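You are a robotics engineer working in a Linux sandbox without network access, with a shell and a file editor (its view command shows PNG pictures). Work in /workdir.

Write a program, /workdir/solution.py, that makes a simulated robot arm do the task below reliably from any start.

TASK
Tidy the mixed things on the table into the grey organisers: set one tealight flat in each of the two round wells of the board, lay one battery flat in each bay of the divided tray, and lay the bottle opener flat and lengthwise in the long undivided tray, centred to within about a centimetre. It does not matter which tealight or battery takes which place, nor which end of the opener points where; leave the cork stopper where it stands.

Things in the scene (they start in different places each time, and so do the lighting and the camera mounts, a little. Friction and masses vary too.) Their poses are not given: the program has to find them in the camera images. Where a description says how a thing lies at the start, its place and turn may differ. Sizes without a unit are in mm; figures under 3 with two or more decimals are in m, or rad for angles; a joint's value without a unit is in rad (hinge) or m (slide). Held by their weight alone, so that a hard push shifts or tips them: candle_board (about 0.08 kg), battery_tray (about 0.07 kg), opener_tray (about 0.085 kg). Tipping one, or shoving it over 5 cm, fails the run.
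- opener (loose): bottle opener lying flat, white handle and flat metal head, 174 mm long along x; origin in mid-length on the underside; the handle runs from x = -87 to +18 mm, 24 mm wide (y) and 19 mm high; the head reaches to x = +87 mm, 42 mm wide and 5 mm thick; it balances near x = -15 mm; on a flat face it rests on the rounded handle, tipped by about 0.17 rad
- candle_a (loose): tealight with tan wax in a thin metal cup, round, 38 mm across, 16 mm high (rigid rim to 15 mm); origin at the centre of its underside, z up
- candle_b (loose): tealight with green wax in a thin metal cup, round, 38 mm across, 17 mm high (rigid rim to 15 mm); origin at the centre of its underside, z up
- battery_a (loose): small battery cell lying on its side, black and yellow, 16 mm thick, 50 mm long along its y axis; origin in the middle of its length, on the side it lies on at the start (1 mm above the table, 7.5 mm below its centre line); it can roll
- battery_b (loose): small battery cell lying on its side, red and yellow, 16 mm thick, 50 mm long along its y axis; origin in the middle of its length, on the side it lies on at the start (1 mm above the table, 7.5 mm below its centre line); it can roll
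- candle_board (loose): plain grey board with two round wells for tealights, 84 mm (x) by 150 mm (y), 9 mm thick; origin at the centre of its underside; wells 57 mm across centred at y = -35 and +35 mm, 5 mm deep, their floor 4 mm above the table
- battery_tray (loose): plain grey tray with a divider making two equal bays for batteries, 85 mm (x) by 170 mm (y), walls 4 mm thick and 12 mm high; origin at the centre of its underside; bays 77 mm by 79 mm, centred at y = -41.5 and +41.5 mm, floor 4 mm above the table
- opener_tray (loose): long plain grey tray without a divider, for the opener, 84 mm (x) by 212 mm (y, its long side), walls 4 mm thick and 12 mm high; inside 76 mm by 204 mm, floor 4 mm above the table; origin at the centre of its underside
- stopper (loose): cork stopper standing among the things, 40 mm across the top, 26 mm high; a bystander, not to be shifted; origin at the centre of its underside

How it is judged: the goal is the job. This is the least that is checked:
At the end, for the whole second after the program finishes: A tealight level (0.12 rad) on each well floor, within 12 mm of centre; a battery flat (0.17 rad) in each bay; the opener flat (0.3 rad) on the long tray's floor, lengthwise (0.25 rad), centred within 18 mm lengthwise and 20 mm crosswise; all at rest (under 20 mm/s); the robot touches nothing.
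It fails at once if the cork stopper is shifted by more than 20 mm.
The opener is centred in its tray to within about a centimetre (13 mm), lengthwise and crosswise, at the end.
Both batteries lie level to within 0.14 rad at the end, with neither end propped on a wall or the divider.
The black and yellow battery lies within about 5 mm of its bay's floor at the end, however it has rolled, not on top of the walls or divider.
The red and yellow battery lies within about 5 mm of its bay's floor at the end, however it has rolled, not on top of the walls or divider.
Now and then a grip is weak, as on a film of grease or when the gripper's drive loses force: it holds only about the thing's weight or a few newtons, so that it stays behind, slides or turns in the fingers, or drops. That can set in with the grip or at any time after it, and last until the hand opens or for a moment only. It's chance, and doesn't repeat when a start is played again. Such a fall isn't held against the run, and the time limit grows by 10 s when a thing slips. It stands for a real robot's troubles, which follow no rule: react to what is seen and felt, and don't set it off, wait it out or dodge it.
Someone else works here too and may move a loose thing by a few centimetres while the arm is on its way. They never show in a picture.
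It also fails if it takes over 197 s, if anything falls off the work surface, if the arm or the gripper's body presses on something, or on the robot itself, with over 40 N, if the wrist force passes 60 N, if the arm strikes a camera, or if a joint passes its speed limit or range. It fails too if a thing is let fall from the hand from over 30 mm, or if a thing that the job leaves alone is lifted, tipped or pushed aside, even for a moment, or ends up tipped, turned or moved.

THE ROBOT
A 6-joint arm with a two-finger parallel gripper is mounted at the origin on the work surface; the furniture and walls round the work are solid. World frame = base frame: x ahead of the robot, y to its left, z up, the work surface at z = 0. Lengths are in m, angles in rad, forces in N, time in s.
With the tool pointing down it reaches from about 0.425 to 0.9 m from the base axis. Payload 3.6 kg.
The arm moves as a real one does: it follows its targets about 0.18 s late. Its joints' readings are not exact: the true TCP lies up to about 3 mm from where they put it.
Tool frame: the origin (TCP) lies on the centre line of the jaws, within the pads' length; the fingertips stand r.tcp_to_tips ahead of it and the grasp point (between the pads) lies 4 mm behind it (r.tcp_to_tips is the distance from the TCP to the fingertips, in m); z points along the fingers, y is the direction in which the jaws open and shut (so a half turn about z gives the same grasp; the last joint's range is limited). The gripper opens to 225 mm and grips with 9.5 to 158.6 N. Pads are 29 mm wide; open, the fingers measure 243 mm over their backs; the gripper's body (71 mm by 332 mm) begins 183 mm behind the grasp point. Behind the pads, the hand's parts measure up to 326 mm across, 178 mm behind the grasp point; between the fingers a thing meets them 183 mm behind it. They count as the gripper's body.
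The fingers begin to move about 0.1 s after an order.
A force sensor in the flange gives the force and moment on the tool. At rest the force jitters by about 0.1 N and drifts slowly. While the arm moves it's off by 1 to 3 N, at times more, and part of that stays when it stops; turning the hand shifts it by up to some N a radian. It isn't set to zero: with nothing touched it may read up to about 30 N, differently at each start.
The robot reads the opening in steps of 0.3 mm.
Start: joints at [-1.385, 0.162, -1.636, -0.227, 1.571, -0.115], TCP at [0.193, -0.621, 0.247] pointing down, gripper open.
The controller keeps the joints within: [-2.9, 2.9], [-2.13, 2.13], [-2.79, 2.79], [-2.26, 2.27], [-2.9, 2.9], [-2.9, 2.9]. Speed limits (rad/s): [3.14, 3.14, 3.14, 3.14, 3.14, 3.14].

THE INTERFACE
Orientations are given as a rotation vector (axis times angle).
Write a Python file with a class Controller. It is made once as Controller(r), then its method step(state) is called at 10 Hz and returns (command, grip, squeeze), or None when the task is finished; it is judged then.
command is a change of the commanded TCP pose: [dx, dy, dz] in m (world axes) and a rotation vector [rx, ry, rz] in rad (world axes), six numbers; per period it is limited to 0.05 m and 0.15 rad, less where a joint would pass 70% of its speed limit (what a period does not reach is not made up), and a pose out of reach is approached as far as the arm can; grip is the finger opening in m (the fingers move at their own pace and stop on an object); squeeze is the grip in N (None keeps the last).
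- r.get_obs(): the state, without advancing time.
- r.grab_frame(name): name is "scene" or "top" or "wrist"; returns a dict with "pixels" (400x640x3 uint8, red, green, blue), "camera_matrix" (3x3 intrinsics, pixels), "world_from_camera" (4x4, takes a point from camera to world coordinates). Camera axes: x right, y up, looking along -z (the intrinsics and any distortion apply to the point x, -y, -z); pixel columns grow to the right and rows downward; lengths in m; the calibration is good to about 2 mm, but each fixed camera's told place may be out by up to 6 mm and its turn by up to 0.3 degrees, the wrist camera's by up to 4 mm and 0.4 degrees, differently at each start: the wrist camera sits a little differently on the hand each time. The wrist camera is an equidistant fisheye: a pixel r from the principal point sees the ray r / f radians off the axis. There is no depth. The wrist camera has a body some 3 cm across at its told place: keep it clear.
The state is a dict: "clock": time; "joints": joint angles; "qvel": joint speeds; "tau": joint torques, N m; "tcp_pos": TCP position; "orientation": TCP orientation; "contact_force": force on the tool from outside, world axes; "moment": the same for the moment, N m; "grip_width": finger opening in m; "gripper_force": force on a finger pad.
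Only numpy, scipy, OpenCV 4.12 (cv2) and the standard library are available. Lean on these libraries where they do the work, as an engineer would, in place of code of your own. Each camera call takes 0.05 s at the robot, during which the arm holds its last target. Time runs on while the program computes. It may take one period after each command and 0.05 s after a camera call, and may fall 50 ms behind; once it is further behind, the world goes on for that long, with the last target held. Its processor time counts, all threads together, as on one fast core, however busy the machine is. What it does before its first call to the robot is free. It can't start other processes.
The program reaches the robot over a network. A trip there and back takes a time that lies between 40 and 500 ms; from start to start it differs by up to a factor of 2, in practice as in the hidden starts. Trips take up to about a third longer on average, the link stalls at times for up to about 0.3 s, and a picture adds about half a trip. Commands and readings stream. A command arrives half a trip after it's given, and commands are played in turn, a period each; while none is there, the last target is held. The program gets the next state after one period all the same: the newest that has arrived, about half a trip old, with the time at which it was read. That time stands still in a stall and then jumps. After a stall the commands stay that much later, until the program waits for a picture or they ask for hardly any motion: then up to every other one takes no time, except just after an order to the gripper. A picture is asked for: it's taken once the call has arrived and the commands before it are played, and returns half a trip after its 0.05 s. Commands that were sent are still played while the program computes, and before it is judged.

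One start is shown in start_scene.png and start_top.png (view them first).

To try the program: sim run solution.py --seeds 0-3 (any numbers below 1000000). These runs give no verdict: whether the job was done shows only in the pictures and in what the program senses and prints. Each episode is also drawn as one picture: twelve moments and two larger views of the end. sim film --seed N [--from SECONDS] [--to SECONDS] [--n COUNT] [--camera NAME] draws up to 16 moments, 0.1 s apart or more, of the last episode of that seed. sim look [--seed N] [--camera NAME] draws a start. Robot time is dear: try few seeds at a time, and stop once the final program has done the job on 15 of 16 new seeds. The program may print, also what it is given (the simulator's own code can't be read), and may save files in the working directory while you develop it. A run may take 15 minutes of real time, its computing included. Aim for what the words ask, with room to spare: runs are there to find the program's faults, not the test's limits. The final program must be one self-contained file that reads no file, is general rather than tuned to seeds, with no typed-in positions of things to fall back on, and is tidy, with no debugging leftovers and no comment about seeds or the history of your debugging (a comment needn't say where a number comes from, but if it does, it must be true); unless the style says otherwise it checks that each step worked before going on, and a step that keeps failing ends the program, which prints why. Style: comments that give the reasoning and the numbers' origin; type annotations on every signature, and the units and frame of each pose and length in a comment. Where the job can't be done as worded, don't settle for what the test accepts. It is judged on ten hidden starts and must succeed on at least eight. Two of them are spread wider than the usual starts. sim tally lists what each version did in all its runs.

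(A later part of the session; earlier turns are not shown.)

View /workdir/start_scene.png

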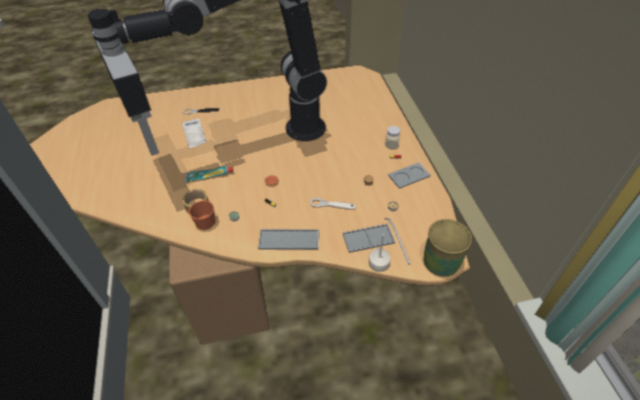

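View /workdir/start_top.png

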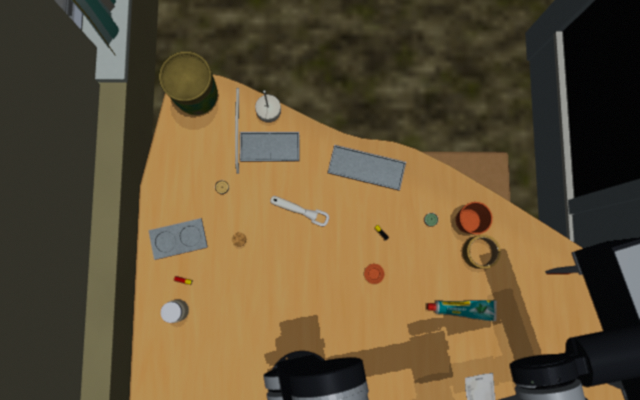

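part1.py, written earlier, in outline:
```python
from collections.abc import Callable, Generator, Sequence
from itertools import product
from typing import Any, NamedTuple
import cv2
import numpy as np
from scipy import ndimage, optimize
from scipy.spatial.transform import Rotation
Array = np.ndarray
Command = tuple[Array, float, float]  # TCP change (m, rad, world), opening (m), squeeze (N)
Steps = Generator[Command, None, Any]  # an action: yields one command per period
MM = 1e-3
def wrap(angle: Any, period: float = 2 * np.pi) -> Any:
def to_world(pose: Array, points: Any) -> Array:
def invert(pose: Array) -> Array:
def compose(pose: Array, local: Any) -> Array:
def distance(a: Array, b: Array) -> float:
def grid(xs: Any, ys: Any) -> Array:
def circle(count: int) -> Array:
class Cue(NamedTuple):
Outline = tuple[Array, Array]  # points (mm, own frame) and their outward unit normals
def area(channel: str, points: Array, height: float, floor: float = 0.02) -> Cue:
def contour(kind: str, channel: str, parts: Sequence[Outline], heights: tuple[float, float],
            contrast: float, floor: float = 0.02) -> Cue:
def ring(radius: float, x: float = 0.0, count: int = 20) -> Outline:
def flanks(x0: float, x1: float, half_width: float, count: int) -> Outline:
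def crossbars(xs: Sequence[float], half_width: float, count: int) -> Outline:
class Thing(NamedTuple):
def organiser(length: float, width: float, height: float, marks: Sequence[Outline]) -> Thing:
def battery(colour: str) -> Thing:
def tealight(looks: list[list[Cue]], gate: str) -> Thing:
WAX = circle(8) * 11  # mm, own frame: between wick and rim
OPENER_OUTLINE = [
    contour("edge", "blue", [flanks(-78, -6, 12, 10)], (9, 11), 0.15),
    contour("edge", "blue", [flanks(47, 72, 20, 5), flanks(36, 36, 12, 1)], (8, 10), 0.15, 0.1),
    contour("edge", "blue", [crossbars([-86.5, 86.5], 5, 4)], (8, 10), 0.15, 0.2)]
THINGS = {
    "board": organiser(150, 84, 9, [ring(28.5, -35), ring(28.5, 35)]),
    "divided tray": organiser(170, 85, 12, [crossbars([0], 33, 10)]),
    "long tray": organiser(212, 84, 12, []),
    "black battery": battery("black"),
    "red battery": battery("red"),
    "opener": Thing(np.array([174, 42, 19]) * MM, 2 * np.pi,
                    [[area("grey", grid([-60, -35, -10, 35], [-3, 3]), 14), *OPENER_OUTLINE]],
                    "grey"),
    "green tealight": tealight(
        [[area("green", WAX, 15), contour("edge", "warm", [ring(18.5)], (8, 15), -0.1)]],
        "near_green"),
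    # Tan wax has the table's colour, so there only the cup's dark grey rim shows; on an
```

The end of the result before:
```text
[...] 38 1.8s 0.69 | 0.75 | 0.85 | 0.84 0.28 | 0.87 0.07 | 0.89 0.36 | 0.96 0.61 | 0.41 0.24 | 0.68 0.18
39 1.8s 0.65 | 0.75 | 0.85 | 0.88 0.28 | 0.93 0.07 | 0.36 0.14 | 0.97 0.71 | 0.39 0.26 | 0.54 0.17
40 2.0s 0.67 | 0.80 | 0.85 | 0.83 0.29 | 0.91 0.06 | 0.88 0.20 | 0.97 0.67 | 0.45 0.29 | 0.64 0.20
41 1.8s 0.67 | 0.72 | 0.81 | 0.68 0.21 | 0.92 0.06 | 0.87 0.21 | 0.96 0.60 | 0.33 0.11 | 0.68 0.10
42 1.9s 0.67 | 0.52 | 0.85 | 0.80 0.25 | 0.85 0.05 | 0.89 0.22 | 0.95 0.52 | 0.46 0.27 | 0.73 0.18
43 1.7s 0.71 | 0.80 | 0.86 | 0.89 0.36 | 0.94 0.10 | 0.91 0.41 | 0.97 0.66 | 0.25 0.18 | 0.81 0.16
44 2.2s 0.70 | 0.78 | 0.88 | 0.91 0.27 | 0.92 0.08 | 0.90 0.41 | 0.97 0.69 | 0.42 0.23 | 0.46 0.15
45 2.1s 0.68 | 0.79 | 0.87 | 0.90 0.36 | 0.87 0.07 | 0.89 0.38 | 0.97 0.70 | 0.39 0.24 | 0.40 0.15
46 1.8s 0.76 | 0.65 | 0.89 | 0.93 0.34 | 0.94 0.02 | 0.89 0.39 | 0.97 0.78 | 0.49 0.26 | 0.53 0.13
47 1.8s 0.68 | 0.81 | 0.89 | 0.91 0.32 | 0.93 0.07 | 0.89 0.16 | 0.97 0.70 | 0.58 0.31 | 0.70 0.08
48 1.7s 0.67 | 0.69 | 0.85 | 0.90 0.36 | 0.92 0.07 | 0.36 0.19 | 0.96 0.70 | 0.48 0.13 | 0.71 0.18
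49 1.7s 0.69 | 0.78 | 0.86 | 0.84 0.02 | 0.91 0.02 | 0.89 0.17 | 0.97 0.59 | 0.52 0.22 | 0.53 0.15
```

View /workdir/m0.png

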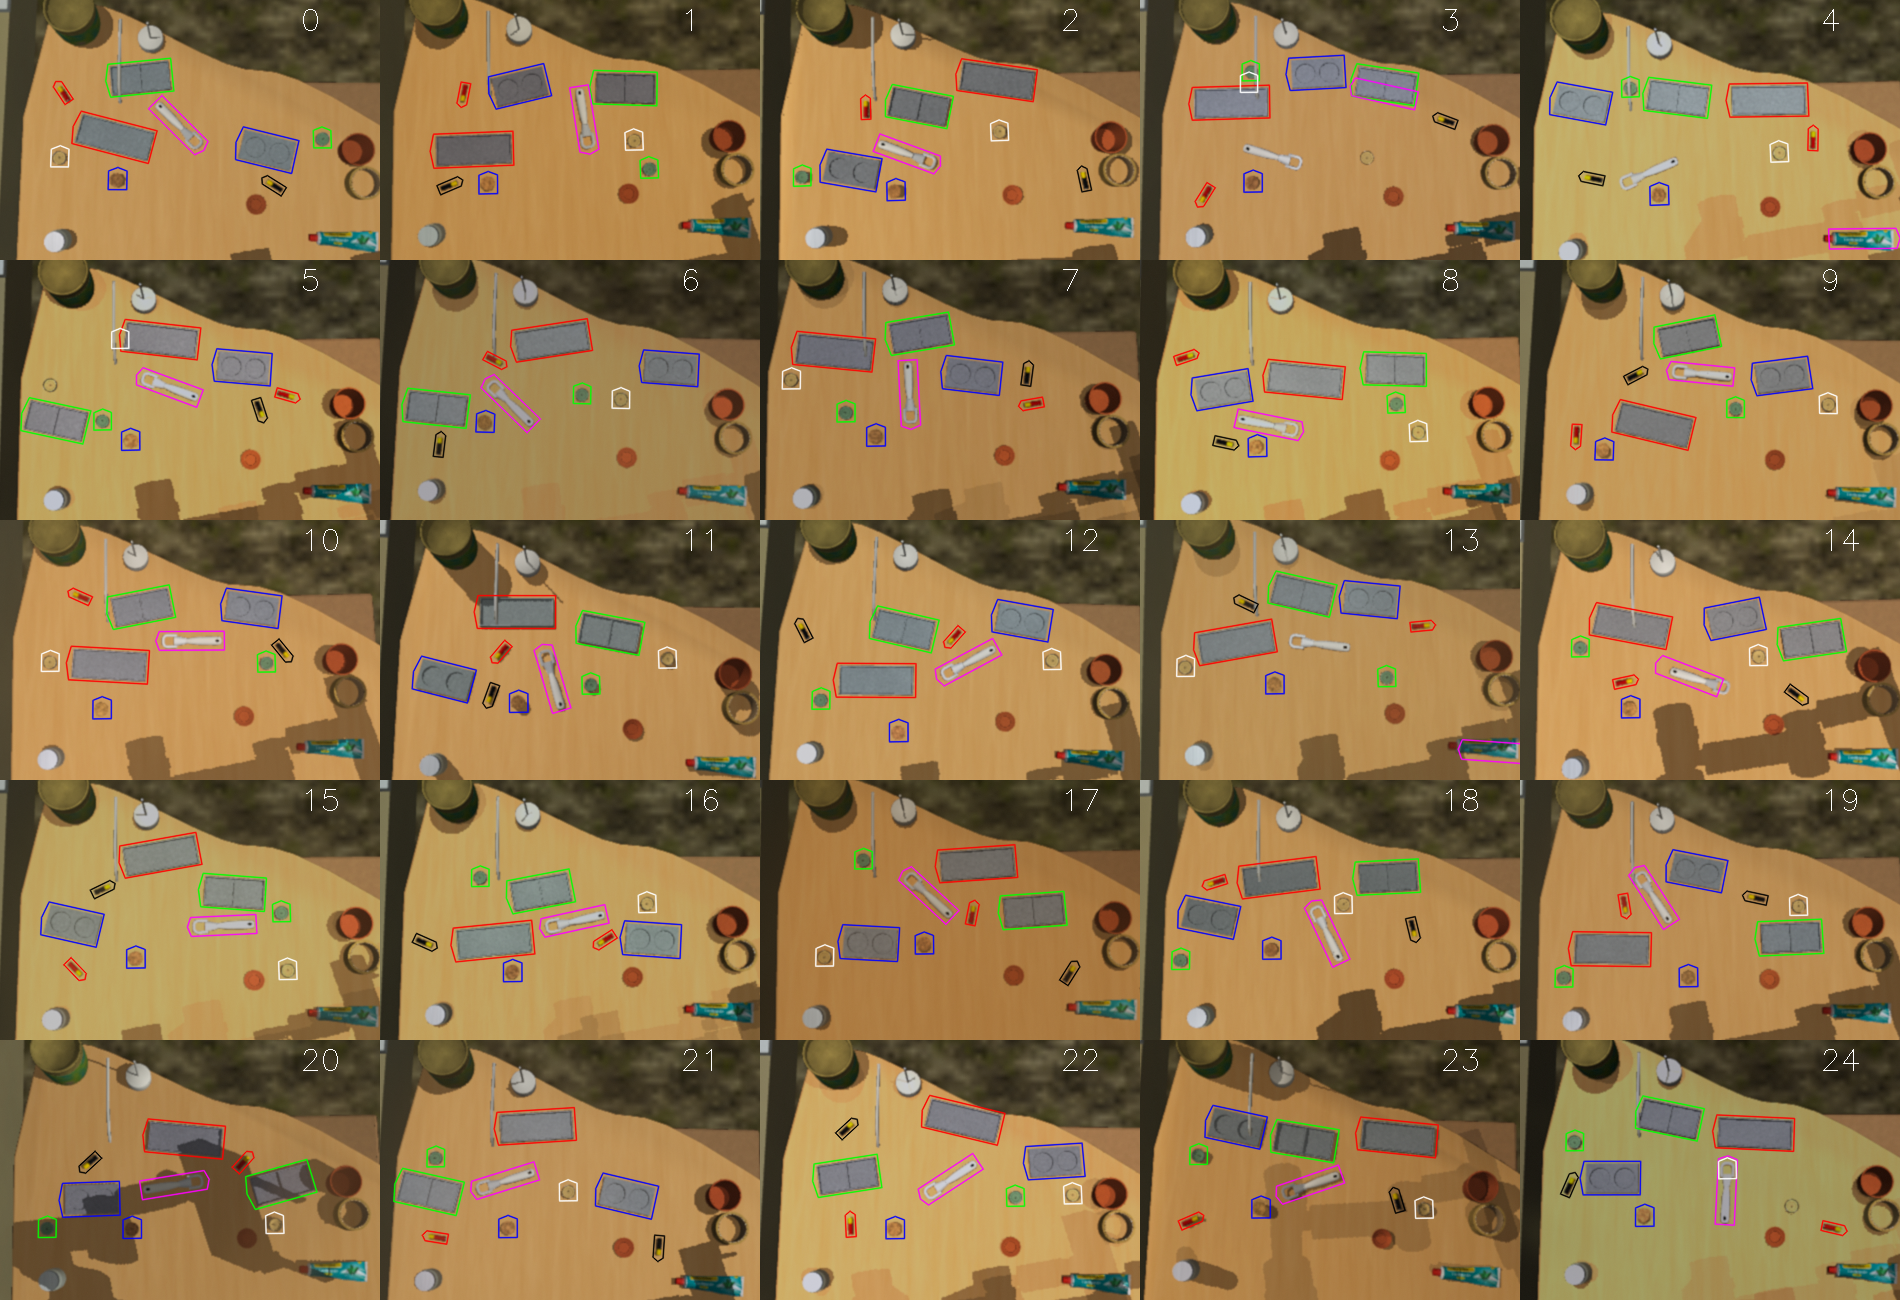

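```bash
cd /workdir; cat > t2.py <<'E'
import os;os.environ['OMP_NUM_THREADS']=os.environ['OPENBLAS_NUM_THREADS']='1'
import pickle,time,sys,numpy as np,cv2
from multiprocessing import Pool
from part1 import *
np.set_printoptions(precision=2,suppress=True,linewidth=250)
del THINGS['tan tealight'].looks[1:]
def one(s):
    f=dict(pickle.load(open(f'd/s{s if s<10 else 3}.pkl','rb'))[1]['top'])
    if s>=10: f['pixels']=cv2.imread(f'd/top{s}.png')[...,::-1].copy(); f['world_from_camera'][2,3]=1.484
    v=View(f,f['world_from_camera'],False);P=table_places(v);L=v.find('tan tealight',P,count=3);o=f'{s} ';I=[]
    for x in L[:2]:
        o+=f'{x.score:.2f}'+str(np.array([v.rate(c,x.pose[None],0,.003)[0] for c in THINGS['tan tealight'].looks[0]]))
        uv=project(np.r_[x.pose[:2],.015],v.camera,v.matrix,False);I.append(cv2.resize(cv2.getRectSubPix(f['pixels'],(30,30),tuple(uv))[...,::-1],None,fx=5,fy=5))
    p=L[0].pose;g=v.find('green tealight',P,count=2)[0].pose
    for ch in('light','warm','cool'): o+=' '+ch+str(np.array([np.mean(v.read(ch,p[:2]+circle(20)*r*MM,.015)) for r in (10,14,17,19,23,28)]))
    o+=' G'+str(np.array([np.median(v.read(ch,g[:2]+circle(20)*.011,.015)) for ch in('warm','cool')]))
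    return np.hstack(I),o
R=Pool(4).map(one,range(50));print('\n'.join(r[1] for r in R));I=[r[0] for r in R]
cv2.imwrite('m.png',np.vstack([np.hstack(I[i:i+5]) for i in range(0,50,5)]))
E
python3 t2.py
```

View /workdir/m.png

```text
0 0.52[0.92 1.   0.81 0.7 ]0.12[0.55 0.95 0.41 0.57] light[5.19 5.17 5.04 5.01 5.22 5.29] warm[0.18 0.17 0.17 0.2  0.25 0.25] cool[-0.58 -0.57 -0.49 -0.48 -0.6  -0.63] G[-0.27 -0.14]
1 0.37[0.88 1.   0.78 0.54]0.13[0.7  0.74 0.47 0.52] light[5.16 5.15 5.04 5.01 5.21 5.27] warm[0.2  0.2  0.21 0.24 0.29 0.29] cool[-0.66 -0.65 -0.61 -0.61 -0.7  -0.72] G[-0.25 -0.2 ]
2 0.42[0.87 1.   0.77 0.63]0.12[0.61 0.93 0.41 0.51] light[5.22 5.19 5.06 4.99 5.15 5.28] warm[0.19 0.18 0.19 0.22 0.27 0.27] cool[-0.61 -0.6  -0.55 -0.54 -0.64 -0.66] G[-0.26 -0.16]
3 0.25[0.85 1.   0.72 0.41]0.11[0.6  0.94 0.41 0.48] light[5.21 5.2  5.12 5.1  5.24 5.28] warm[0.17 0.17 0.19 0.22 0.26 0.26] cool[-0.56 -0.55 -0.53 -0.54 -0.59 -0.6 ] G[-0.25 -0.12]
4 0.28[0.88 1.   0.81 0.4 ]0.12[0.62 1.   0.42 0.46] light[5.29 5.24 5.11 5.08 5.26 5.31] warm[0.12 0.1  0.1  0.13 0.15 0.15] cool[-0.56 -0.53 -0.48 -0.49 -0.57 -0.58] G[-0.35 -0.59]
5 0.33[0.9  1.   0.85 0.43]0.11[0.61 1.   0.42 0.43] light[5.27 5.2  5.04 5.   5.22 5.29] warm[0.15 0.12 0.11 0.13 0.15 0.15] cool[-0.61 -0.57 -0.51 -0.51 -0.59 -0.61] G[-0.24 -0.18]
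6 0.33[0.86 1.   0.78 0.49]0.13[0.63 0.94 0.42 0.51] light[5.1  5.06 4.95 4.92 5.09 5.14] warm[0.16 0.13 0.13 0.16 0.19 0.18] cool[-0.56 -0.53 -0.49 -0.5  -0.56 -0.57] G[-0.2  -0.17]
7 0.53[0.93 1.   0.88 0.66]0.11[0.72 0.75 0.44 0.44] light[5.1  5.06 4.91 4.85 5.13 5.21] warm[0.18 0.17 0.18 0.21 0.27 0.27] cool[-0.6  -0.58 -0.52 -0.51 -0.63 -0.65] G[-0.28 -0.13]
8 0.36[0.87 1.   0.81 0.52]0.10[0.6  1.   0.38 0.46] light[5.3  5.25 5.11 5.1  5.27 5.32] warm[0.15 0.12 0.12 0.15 0.18 0.17] cool[-0.64 -0.61 -0.55 -0.56 -0.64 -0.65] G[-0.22 -0.23]
9 0.47[0.9  1.   0.87 0.6 ]0.12[0.62 1.   0.43 0.46] light[5.22 5.2  5.03 4.98 5.2  5.31] warm[0.18 0.17 0.17 0.2  0.24 0.24] cool[-0.61 -0.59 -0.54 -0.53 -0.61 -0.63] G[-0.27 -0.15]
10 0.34[0.86 1.   0.8  0.5 ]0.11[0.6  0.89 0.38 0.53] light[5.27 5.24 5.13 5.12 5.3  5.34] warm[0.19 0.19 0.2  0.23 0.26 0.27] cool[-0.59 -0.57 -0.51 -0.51 -0.61 -0.63] G[-0.19 -0.19]
11 0.49[0.91 1.   0.84 0.63]0.11[0.62 0.89 0.46 0.46] light[5.13 5.03 4.86 4.84 5.08 5.19] warm[0.19 0.19 0.19 0.22 0.28 0.27] cool[-0.59 -0.57 -0.51 -0.5  -0.62 -0.64] G[-0.27 -0.13]
12 0.38[0.88 1.   0.82 0.53]0.13[0.61 0.97 0.43 0.5 ] light[5.23 5.22 5.08 5.07 5.27 5.31] warm[0.17 0.16 0.17 0.2  0.25 0.25] cool[-0.57 -0.55 -0.49 -0.51 -0.6  -0.62] G[-0.29 -0.12]
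13 0.52[0.87 1.   0.84 0.71]0.14[0.63 0.94 0.42 0.55] light[5.17 5.16 5.02 4.98 5.19 5.26] warm[0.16 0.16 0.16 0.18 0.24 0.25] cool[-0.57 -0.54 -0.47 -0.46 -0.58 -0.61] G[-0.2  -0.18]
14 0.43[0.86 1.   0.8  0.63]0.16[0.62 0.79 0.38 0.84] light[5.32 5.3  5.17 5.13 5.3  5.36] warm[0.19 0.19 0.19 0.22 0.27 0.27] cool[-0.59 -0.58 -0.53 -0.53 -0.61 -0.63] G[-0.24 -0.15]
15 0.34[0.86 1.   0.81 0.48]0.11[0.61 0.89 0.36 0.56] light[5.27 5.24 5.11 5.06 5.22 5.29] warm[0.13 0.1  0.1  0.12 0.15 0.15] cool[-0.57 -0.55 -0.52 -0.52 -0.57 -0.58] G[-0.2 -0.2]
16 0.34[0.86 1.   0.82 0.48]0.14[0.62 0.97 0.42 0.54] light[5.25 5.21 5.06 5.04 5.22 5.3 ] warm[0.16 0.14 0.14 0.17 0.2  0.19] cool[-0.59 -0.57 -0.53 -0.54 -0.61 -0.62] G[-0.28 -0.14]
17 0.48[0.89 1.   0.82 0.66]0.10[0.61 0.82 0.44 0.46] light[5.07 5.05 4.93 4.9  5.11 5.19] warm[0.24 0.23 0.24 0.27 0.32 0.32] cool[-0.7  -0.68 -0.63 -0.63 -0.73 -0.76] G[-0.14 -0.29]
18 0.31[0.79 1.   0.75 0.52]0.11[0.56 0.93 0.39 0.54] light[5.19 5.18 5.09 5.1  5.24 5.27] warm[0.18 0.18 0.19 0.22 0.26 0.27] cool[-0.61 -0.58 -0.54 -0.55 -0.63 -0.65] G[-0.26 -0.16]
19 0.41[0.88 1.   0.83 0.57]0.11[0.73 0.94 0.42 0.4 ] light[5.18 5.15 5.   4.98 5.2  5.25] warm[0.18 0.18 0.19 0.22 0.27 0.27] cool[-0.59 -0.57 -0.51 -0.51 -0.62 -0.65] G[-0.19 -0.18]
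20 0.36[0.86 1.   0.79 0.53]0.10[0.6  0.97 0.42 0.4 ] light[5.1  4.98 4.83 4.84 5.01 5.06] warm[0.19 0.19 0.2  0.22 0.26 0.26] cool[-0.58 -0.56 -0.5  -0.5  -0.59 -0.61] G[-0.25 -0.12]
21 0.29[0.87 1.   0.74 0.45]0.12[0.72 0.93 0.48 0.37] light[5.19 5.16 5.07 5.05 5.22 5.28] warm[0.18 0.18 0.19 0.22 0.25 0.25] cool[-0.57 -0.55 -0.52 -0.52 -0.59 -0.6 ] G[-0.19 -0.17]
22 0.29[0.89 1.   0.8  0.41]0.11[0.61 1.   0.41 0.43] light[5.32 5.26 5.13 5.1  5.29 5.35] warm[0.16 0.14 0.15 0.19 0.24 0.22] cool[-0.59 -0.55 -0.5  -0.51 -0.6  -0.61] G[-0.24 -0.16]
23 0.32[0.73 1.   0.66 0.66]0.09[0.64 0.78 0.35 0.53] light[4.93 4.78 4.68 4.72 4.9  4.97] warm[0.22 0.21 0.2  0.23 0.29 0.31] cool[-0.66 -0.6  -0.5  -0.51 -0.66 -0.7 ] G[-0.24 -0.19]
24 0.22[0.89 1.   0.82 0.3 ]0.10[0.58 1.   0.39 0.44] light[5.12 5.07 4.94 4.89 5.07 5.13] warm[0.08 0.06 0.06 0.09 0.08 0.07] cool[-0.53 -0.5  -0.47 -0.48 -0.53 -0.52] G[-0.26 -0.14]
25 0.23[0.89 1.   0.74 0.35]0.13[0.63 0.91 0.45 0.5 ] light[5.11 5.   4.89 4.93 5.15 5.23] warm[0.2  0.2  0.21 0.24 0.26 0.26] cool[-0.59 -0.57 -0.52 -0.53 -0.61 -0.62] G[-0.18 -0.2 ]
26 0.38[0.88 1.   0.82 0.53]0.12[0.61 0.98 0.42 0.47] light[5.22 5.2  5.06 5.02 5.21 5.26] warm[0.16 0.16 0.17 0.2  0.24 0.24] cool[-0.55 -0.53 -0.49 -0.5  -0.59 -0.6 ] G[-0.27 -0.1 ]
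27 0.29[0.87 1.   0.82 0.41]0.12[0.64 0.99 0.36 0.53] light[5.12 5.09 4.94 4.95 5.16 5.23] warm[0.18 0.18 0.19 0.23 0.27 0.26] cool[-0.61 -0.6  -0.57 -0.58 -0.65 -0.65] G[-0.28 -0.14]
28 0.44[0.91 1.   0.86 0.56]0.19[0.66 0.98 0.47 0.62] light[5.2  5.17 5.02 5.   5.22 5.3 ] warm[0.16 0.16 0.17 0.2  0.24 0.24] cool[-0.53 -0.52 -0.49 -0.48 -0.56 -0.58] G[-0.29 -0.08]
29 0.33[0.87 1.   0.8  0.47]0.13[0.6  0.99 0.37 0.6 ] light[5.22 5.2  5.09 5.09 5.26 5.3 ] warm[0.19 0.19 0.2  0.23 0.27 0.27] cool[-0.62 -0.6  -0.55 -0.56 -0.65 -0.66] G[-0.25 -0.16]
30 0.51[0.91 1.   0.85 0.66]0.17[0.73 0.87 0.52 0.52] light[5.1  5.04 4.87 4.84 5.05 5.17] warm[0.18 0.18 0.18 0.21 0.26 0.26] cool[-0.56 -0.54 -0.47 -0.48 -0.58 -0.61] G[-0.23 -0.14]
31 0.45[0.91 1.   0.88 0.56]0.14[0.63 0.97 0.4  0.56] light[5.23 5.2  5.04 5.   5.25 5.32] warm[0.16 0.16 0.16 0.2  0.25 0.25] cool[-0.61 -0.59 -0.54 -0.55 -0.64 -0.65] G[-0.29 -0.15]
32 0.23[0.86 1.   0.82 0.33]0.12[0.6  1.   0.42 0.47] light[5.13 5.06 4.92 4.91 5.1  5.15] warm[0.09 0.06 0.07 0.09 0.11 0.11] cool[-0.51 -0.48 -0.45 -0.46 -0.51 -0.52] G[-0.31 -0.08]
33 0.38[0.82 1.   0.78 0.6 ]0.12[0.62 0.96 0.41 0.5 ] light[4.9  4.95 4.82 4.8  4.98 5.08] warm[0.15 0.14 0.15 0.18 0.23 0.23] cool[-0.53 -0.51 -0.47 -0.47 -0.55 -0.57] G[-0.31 -0.07]
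34 0.34[0.9  1.   0.81 0.46]0.13[0.69 0.78 0.43 0.57] light[5.22 5.2  5.08 5.04 5.23 5.29] warm[0.2  0.19 0.2  0.23 0.26 0.26] cool[-0.64 -0.62 -0.58 -0.58 -0.65 -0.66] G[-0.13 -0.27]
35 0.37[0.9  1.   0.78 0.53]0.11[0.56 1.   0.41 0.46] light[5.23 5.21 5.1  5.05 5.24 5.31] warm[0.18 0.18 0.18 0.21 0.26 0.26] cool[-0.6  -0.59 -0.55 -0.55 -0.63 -0.64] G[-0.17 -0.22]
36 0.36[0.91 1.   0.82 0.48]0.11[0.6  0.99 0.36 0.52] light[5.25 5.22 5.1  5.06 5.23 5.28] warm[0.19 0.16 0.16 0.19 0.21 0.21] cool[-0.63 -0.61 -0.57 -0.56 -0.64 -0.65] G[-0.21 -0.21]
37 0.38[0.88 1.   0.83 0.52]0.13[0.62 1.   0.42 0.49] light[5.16 5.12 4.98 4.99 5.19 5.24] warm[0.17 0.16 0.17 0.21 0.25 0.25] cool[-0.61 -0.59 -0.54 -0.55 -0.64 -0.65] G[-0.29 -0.14]
38 0.41[0.9  1.   0.85 0.54]0.11[0.6  0.97 0.36 0.52] light[5.16 5.12 4.99 4.96 5.16 5.21] warm[0.18 0.16 0.17 0.2  0.24 0.24] cool[-0.59 -0.58 -0.54 -0.54 -0.61 -0.62] G[-0.23 -0.17]
39 0.39[0.89 1.   0.86 0.51]0.11[0.61 1.   0.4  0.46] light[5.3  5.25 5.09 5.06 5.29 5.36] warm[0.18 0.16 0.17 0.2  0.24 0.23] cool[-0.58 -0.55 -0.51 -0.52 -0.61 -0.61] G[-0.26 -0.13]
40 0.45[0.86 1.   0.82 0.64]0.12[0.62 0.94 0.38 0.53] light[5.21 5.19 5.04 5.03 5.23 5.3 ] warm[0.17 0.17 0.17 0.2  0.25 0.25] cool[-0.57 -0.55 -0.49 -0.5  -0.6  -0.62] G[-0.25 -0.14]
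41 0.33[0.8  1.   0.74 0.56]0.11[0.61 0.79 0.4  0.56] light[5.17 5.17 5.08 5.07 5.24 5.28] warm[0.19 0.19 0.19 0.23 0.27 0.27] cool[-0.59 -0.57 -0.52 -0.53 -0.61 -0.62] G[-0.18 -0.18]
42 0.46[0.91 1.   0.87 0.58]0.11[0.6  0.97 0.35 0.55] light[5.18 5.15 4.96 4.93 5.16 5.26] warm[0.17 0.16 0.16 0.19 0.23 0.23] cool[-0.55 -0.54 -0.49 -0.5  -0.59 -0.6 ] G[-0.21 -0.16]
43 0.18[0.84 0.67 0.69 0.46]0.11[0.61 0.93 0.4  0.49] light[5.25 5.19 5.12 5.11 5.29 5.34] warm[0.14 0.14 0.16 0.19 0.23 0.23] cool[-0.44 -0.47 -0.47 -0.5  -0.6  -0.63] G[-0.23 -0.22]
44 0.42[0.87 1.   0.8  0.59]0.10[0.61 0.82 0.39 0.52] light[5.14 5.08 4.95 4.91 5.08 5.2 ] warm[0.21 0.2  0.21 0.24 0.29 0.29] cool[-0.62 -0.61 -0.55 -0.55 -0.65 -0.67] G[-0.25 -0.16]
45 0.39[0.84 1.   0.77 0.61]0.11[0.6  0.99 0.35 0.51] light[5.05 4.91 4.78 4.81 5.03 5.14] warm[0.18 0.18 0.19 0.22 0.27 0.27] cool[-0.62 -0.59 -0.52 -0.53 -0.64 -0.67] G[-0.28 -0.15]
46 0.49[0.91 1.   0.86 0.62]0.11[0.59 0.99 0.4  0.47] light[5.21 5.17 5.01 4.96 5.19 5.27] warm[0.18 0.16 0.16 0.19 0.23 0.24] cool[-0.62 -0.59 -0.52 -0.52 -0.62 -0.65] G[-0.26 -0.17]
47 0.58[0.92 1.   0.9  0.7 ]0.13[0.63 0.93 0.4  0.54] light[5.11 5.08 4.91 4.87 5.13 5.22] warm[0.17 0.17 0.17 0.2  0.26 0.26] cool[-0.56 -0.54 -0.47 -0.45 -0.58 -0.61] G[-0.29 -0.1 ]
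48 0.48[0.94 1.   0.89 0.57]0.13[0.65 0.99 0.37 0.52] light[5.24 5.18 4.99 4.95 5.25 5.35] warm[0.22 0.22 0.23 0.25 0.3  0.3 ] cool[-0.68 -0.66 -0.59 -0.58 -0.7  -0.72] G[-0.22 -0.22]
49 0.52[0.9  1.   0.86 0.68]0.12[0.63 0.98 0.41 0.47] light[5.1  5.07 4.9  4.85 5.08 5.17] warm[0.16 0.16 0.16 0.19 0.24 0.24] cool[-0.55 -0.53 -0.48 -0.47 -0.57 -0.59] G[-0.24 -0.13]
```

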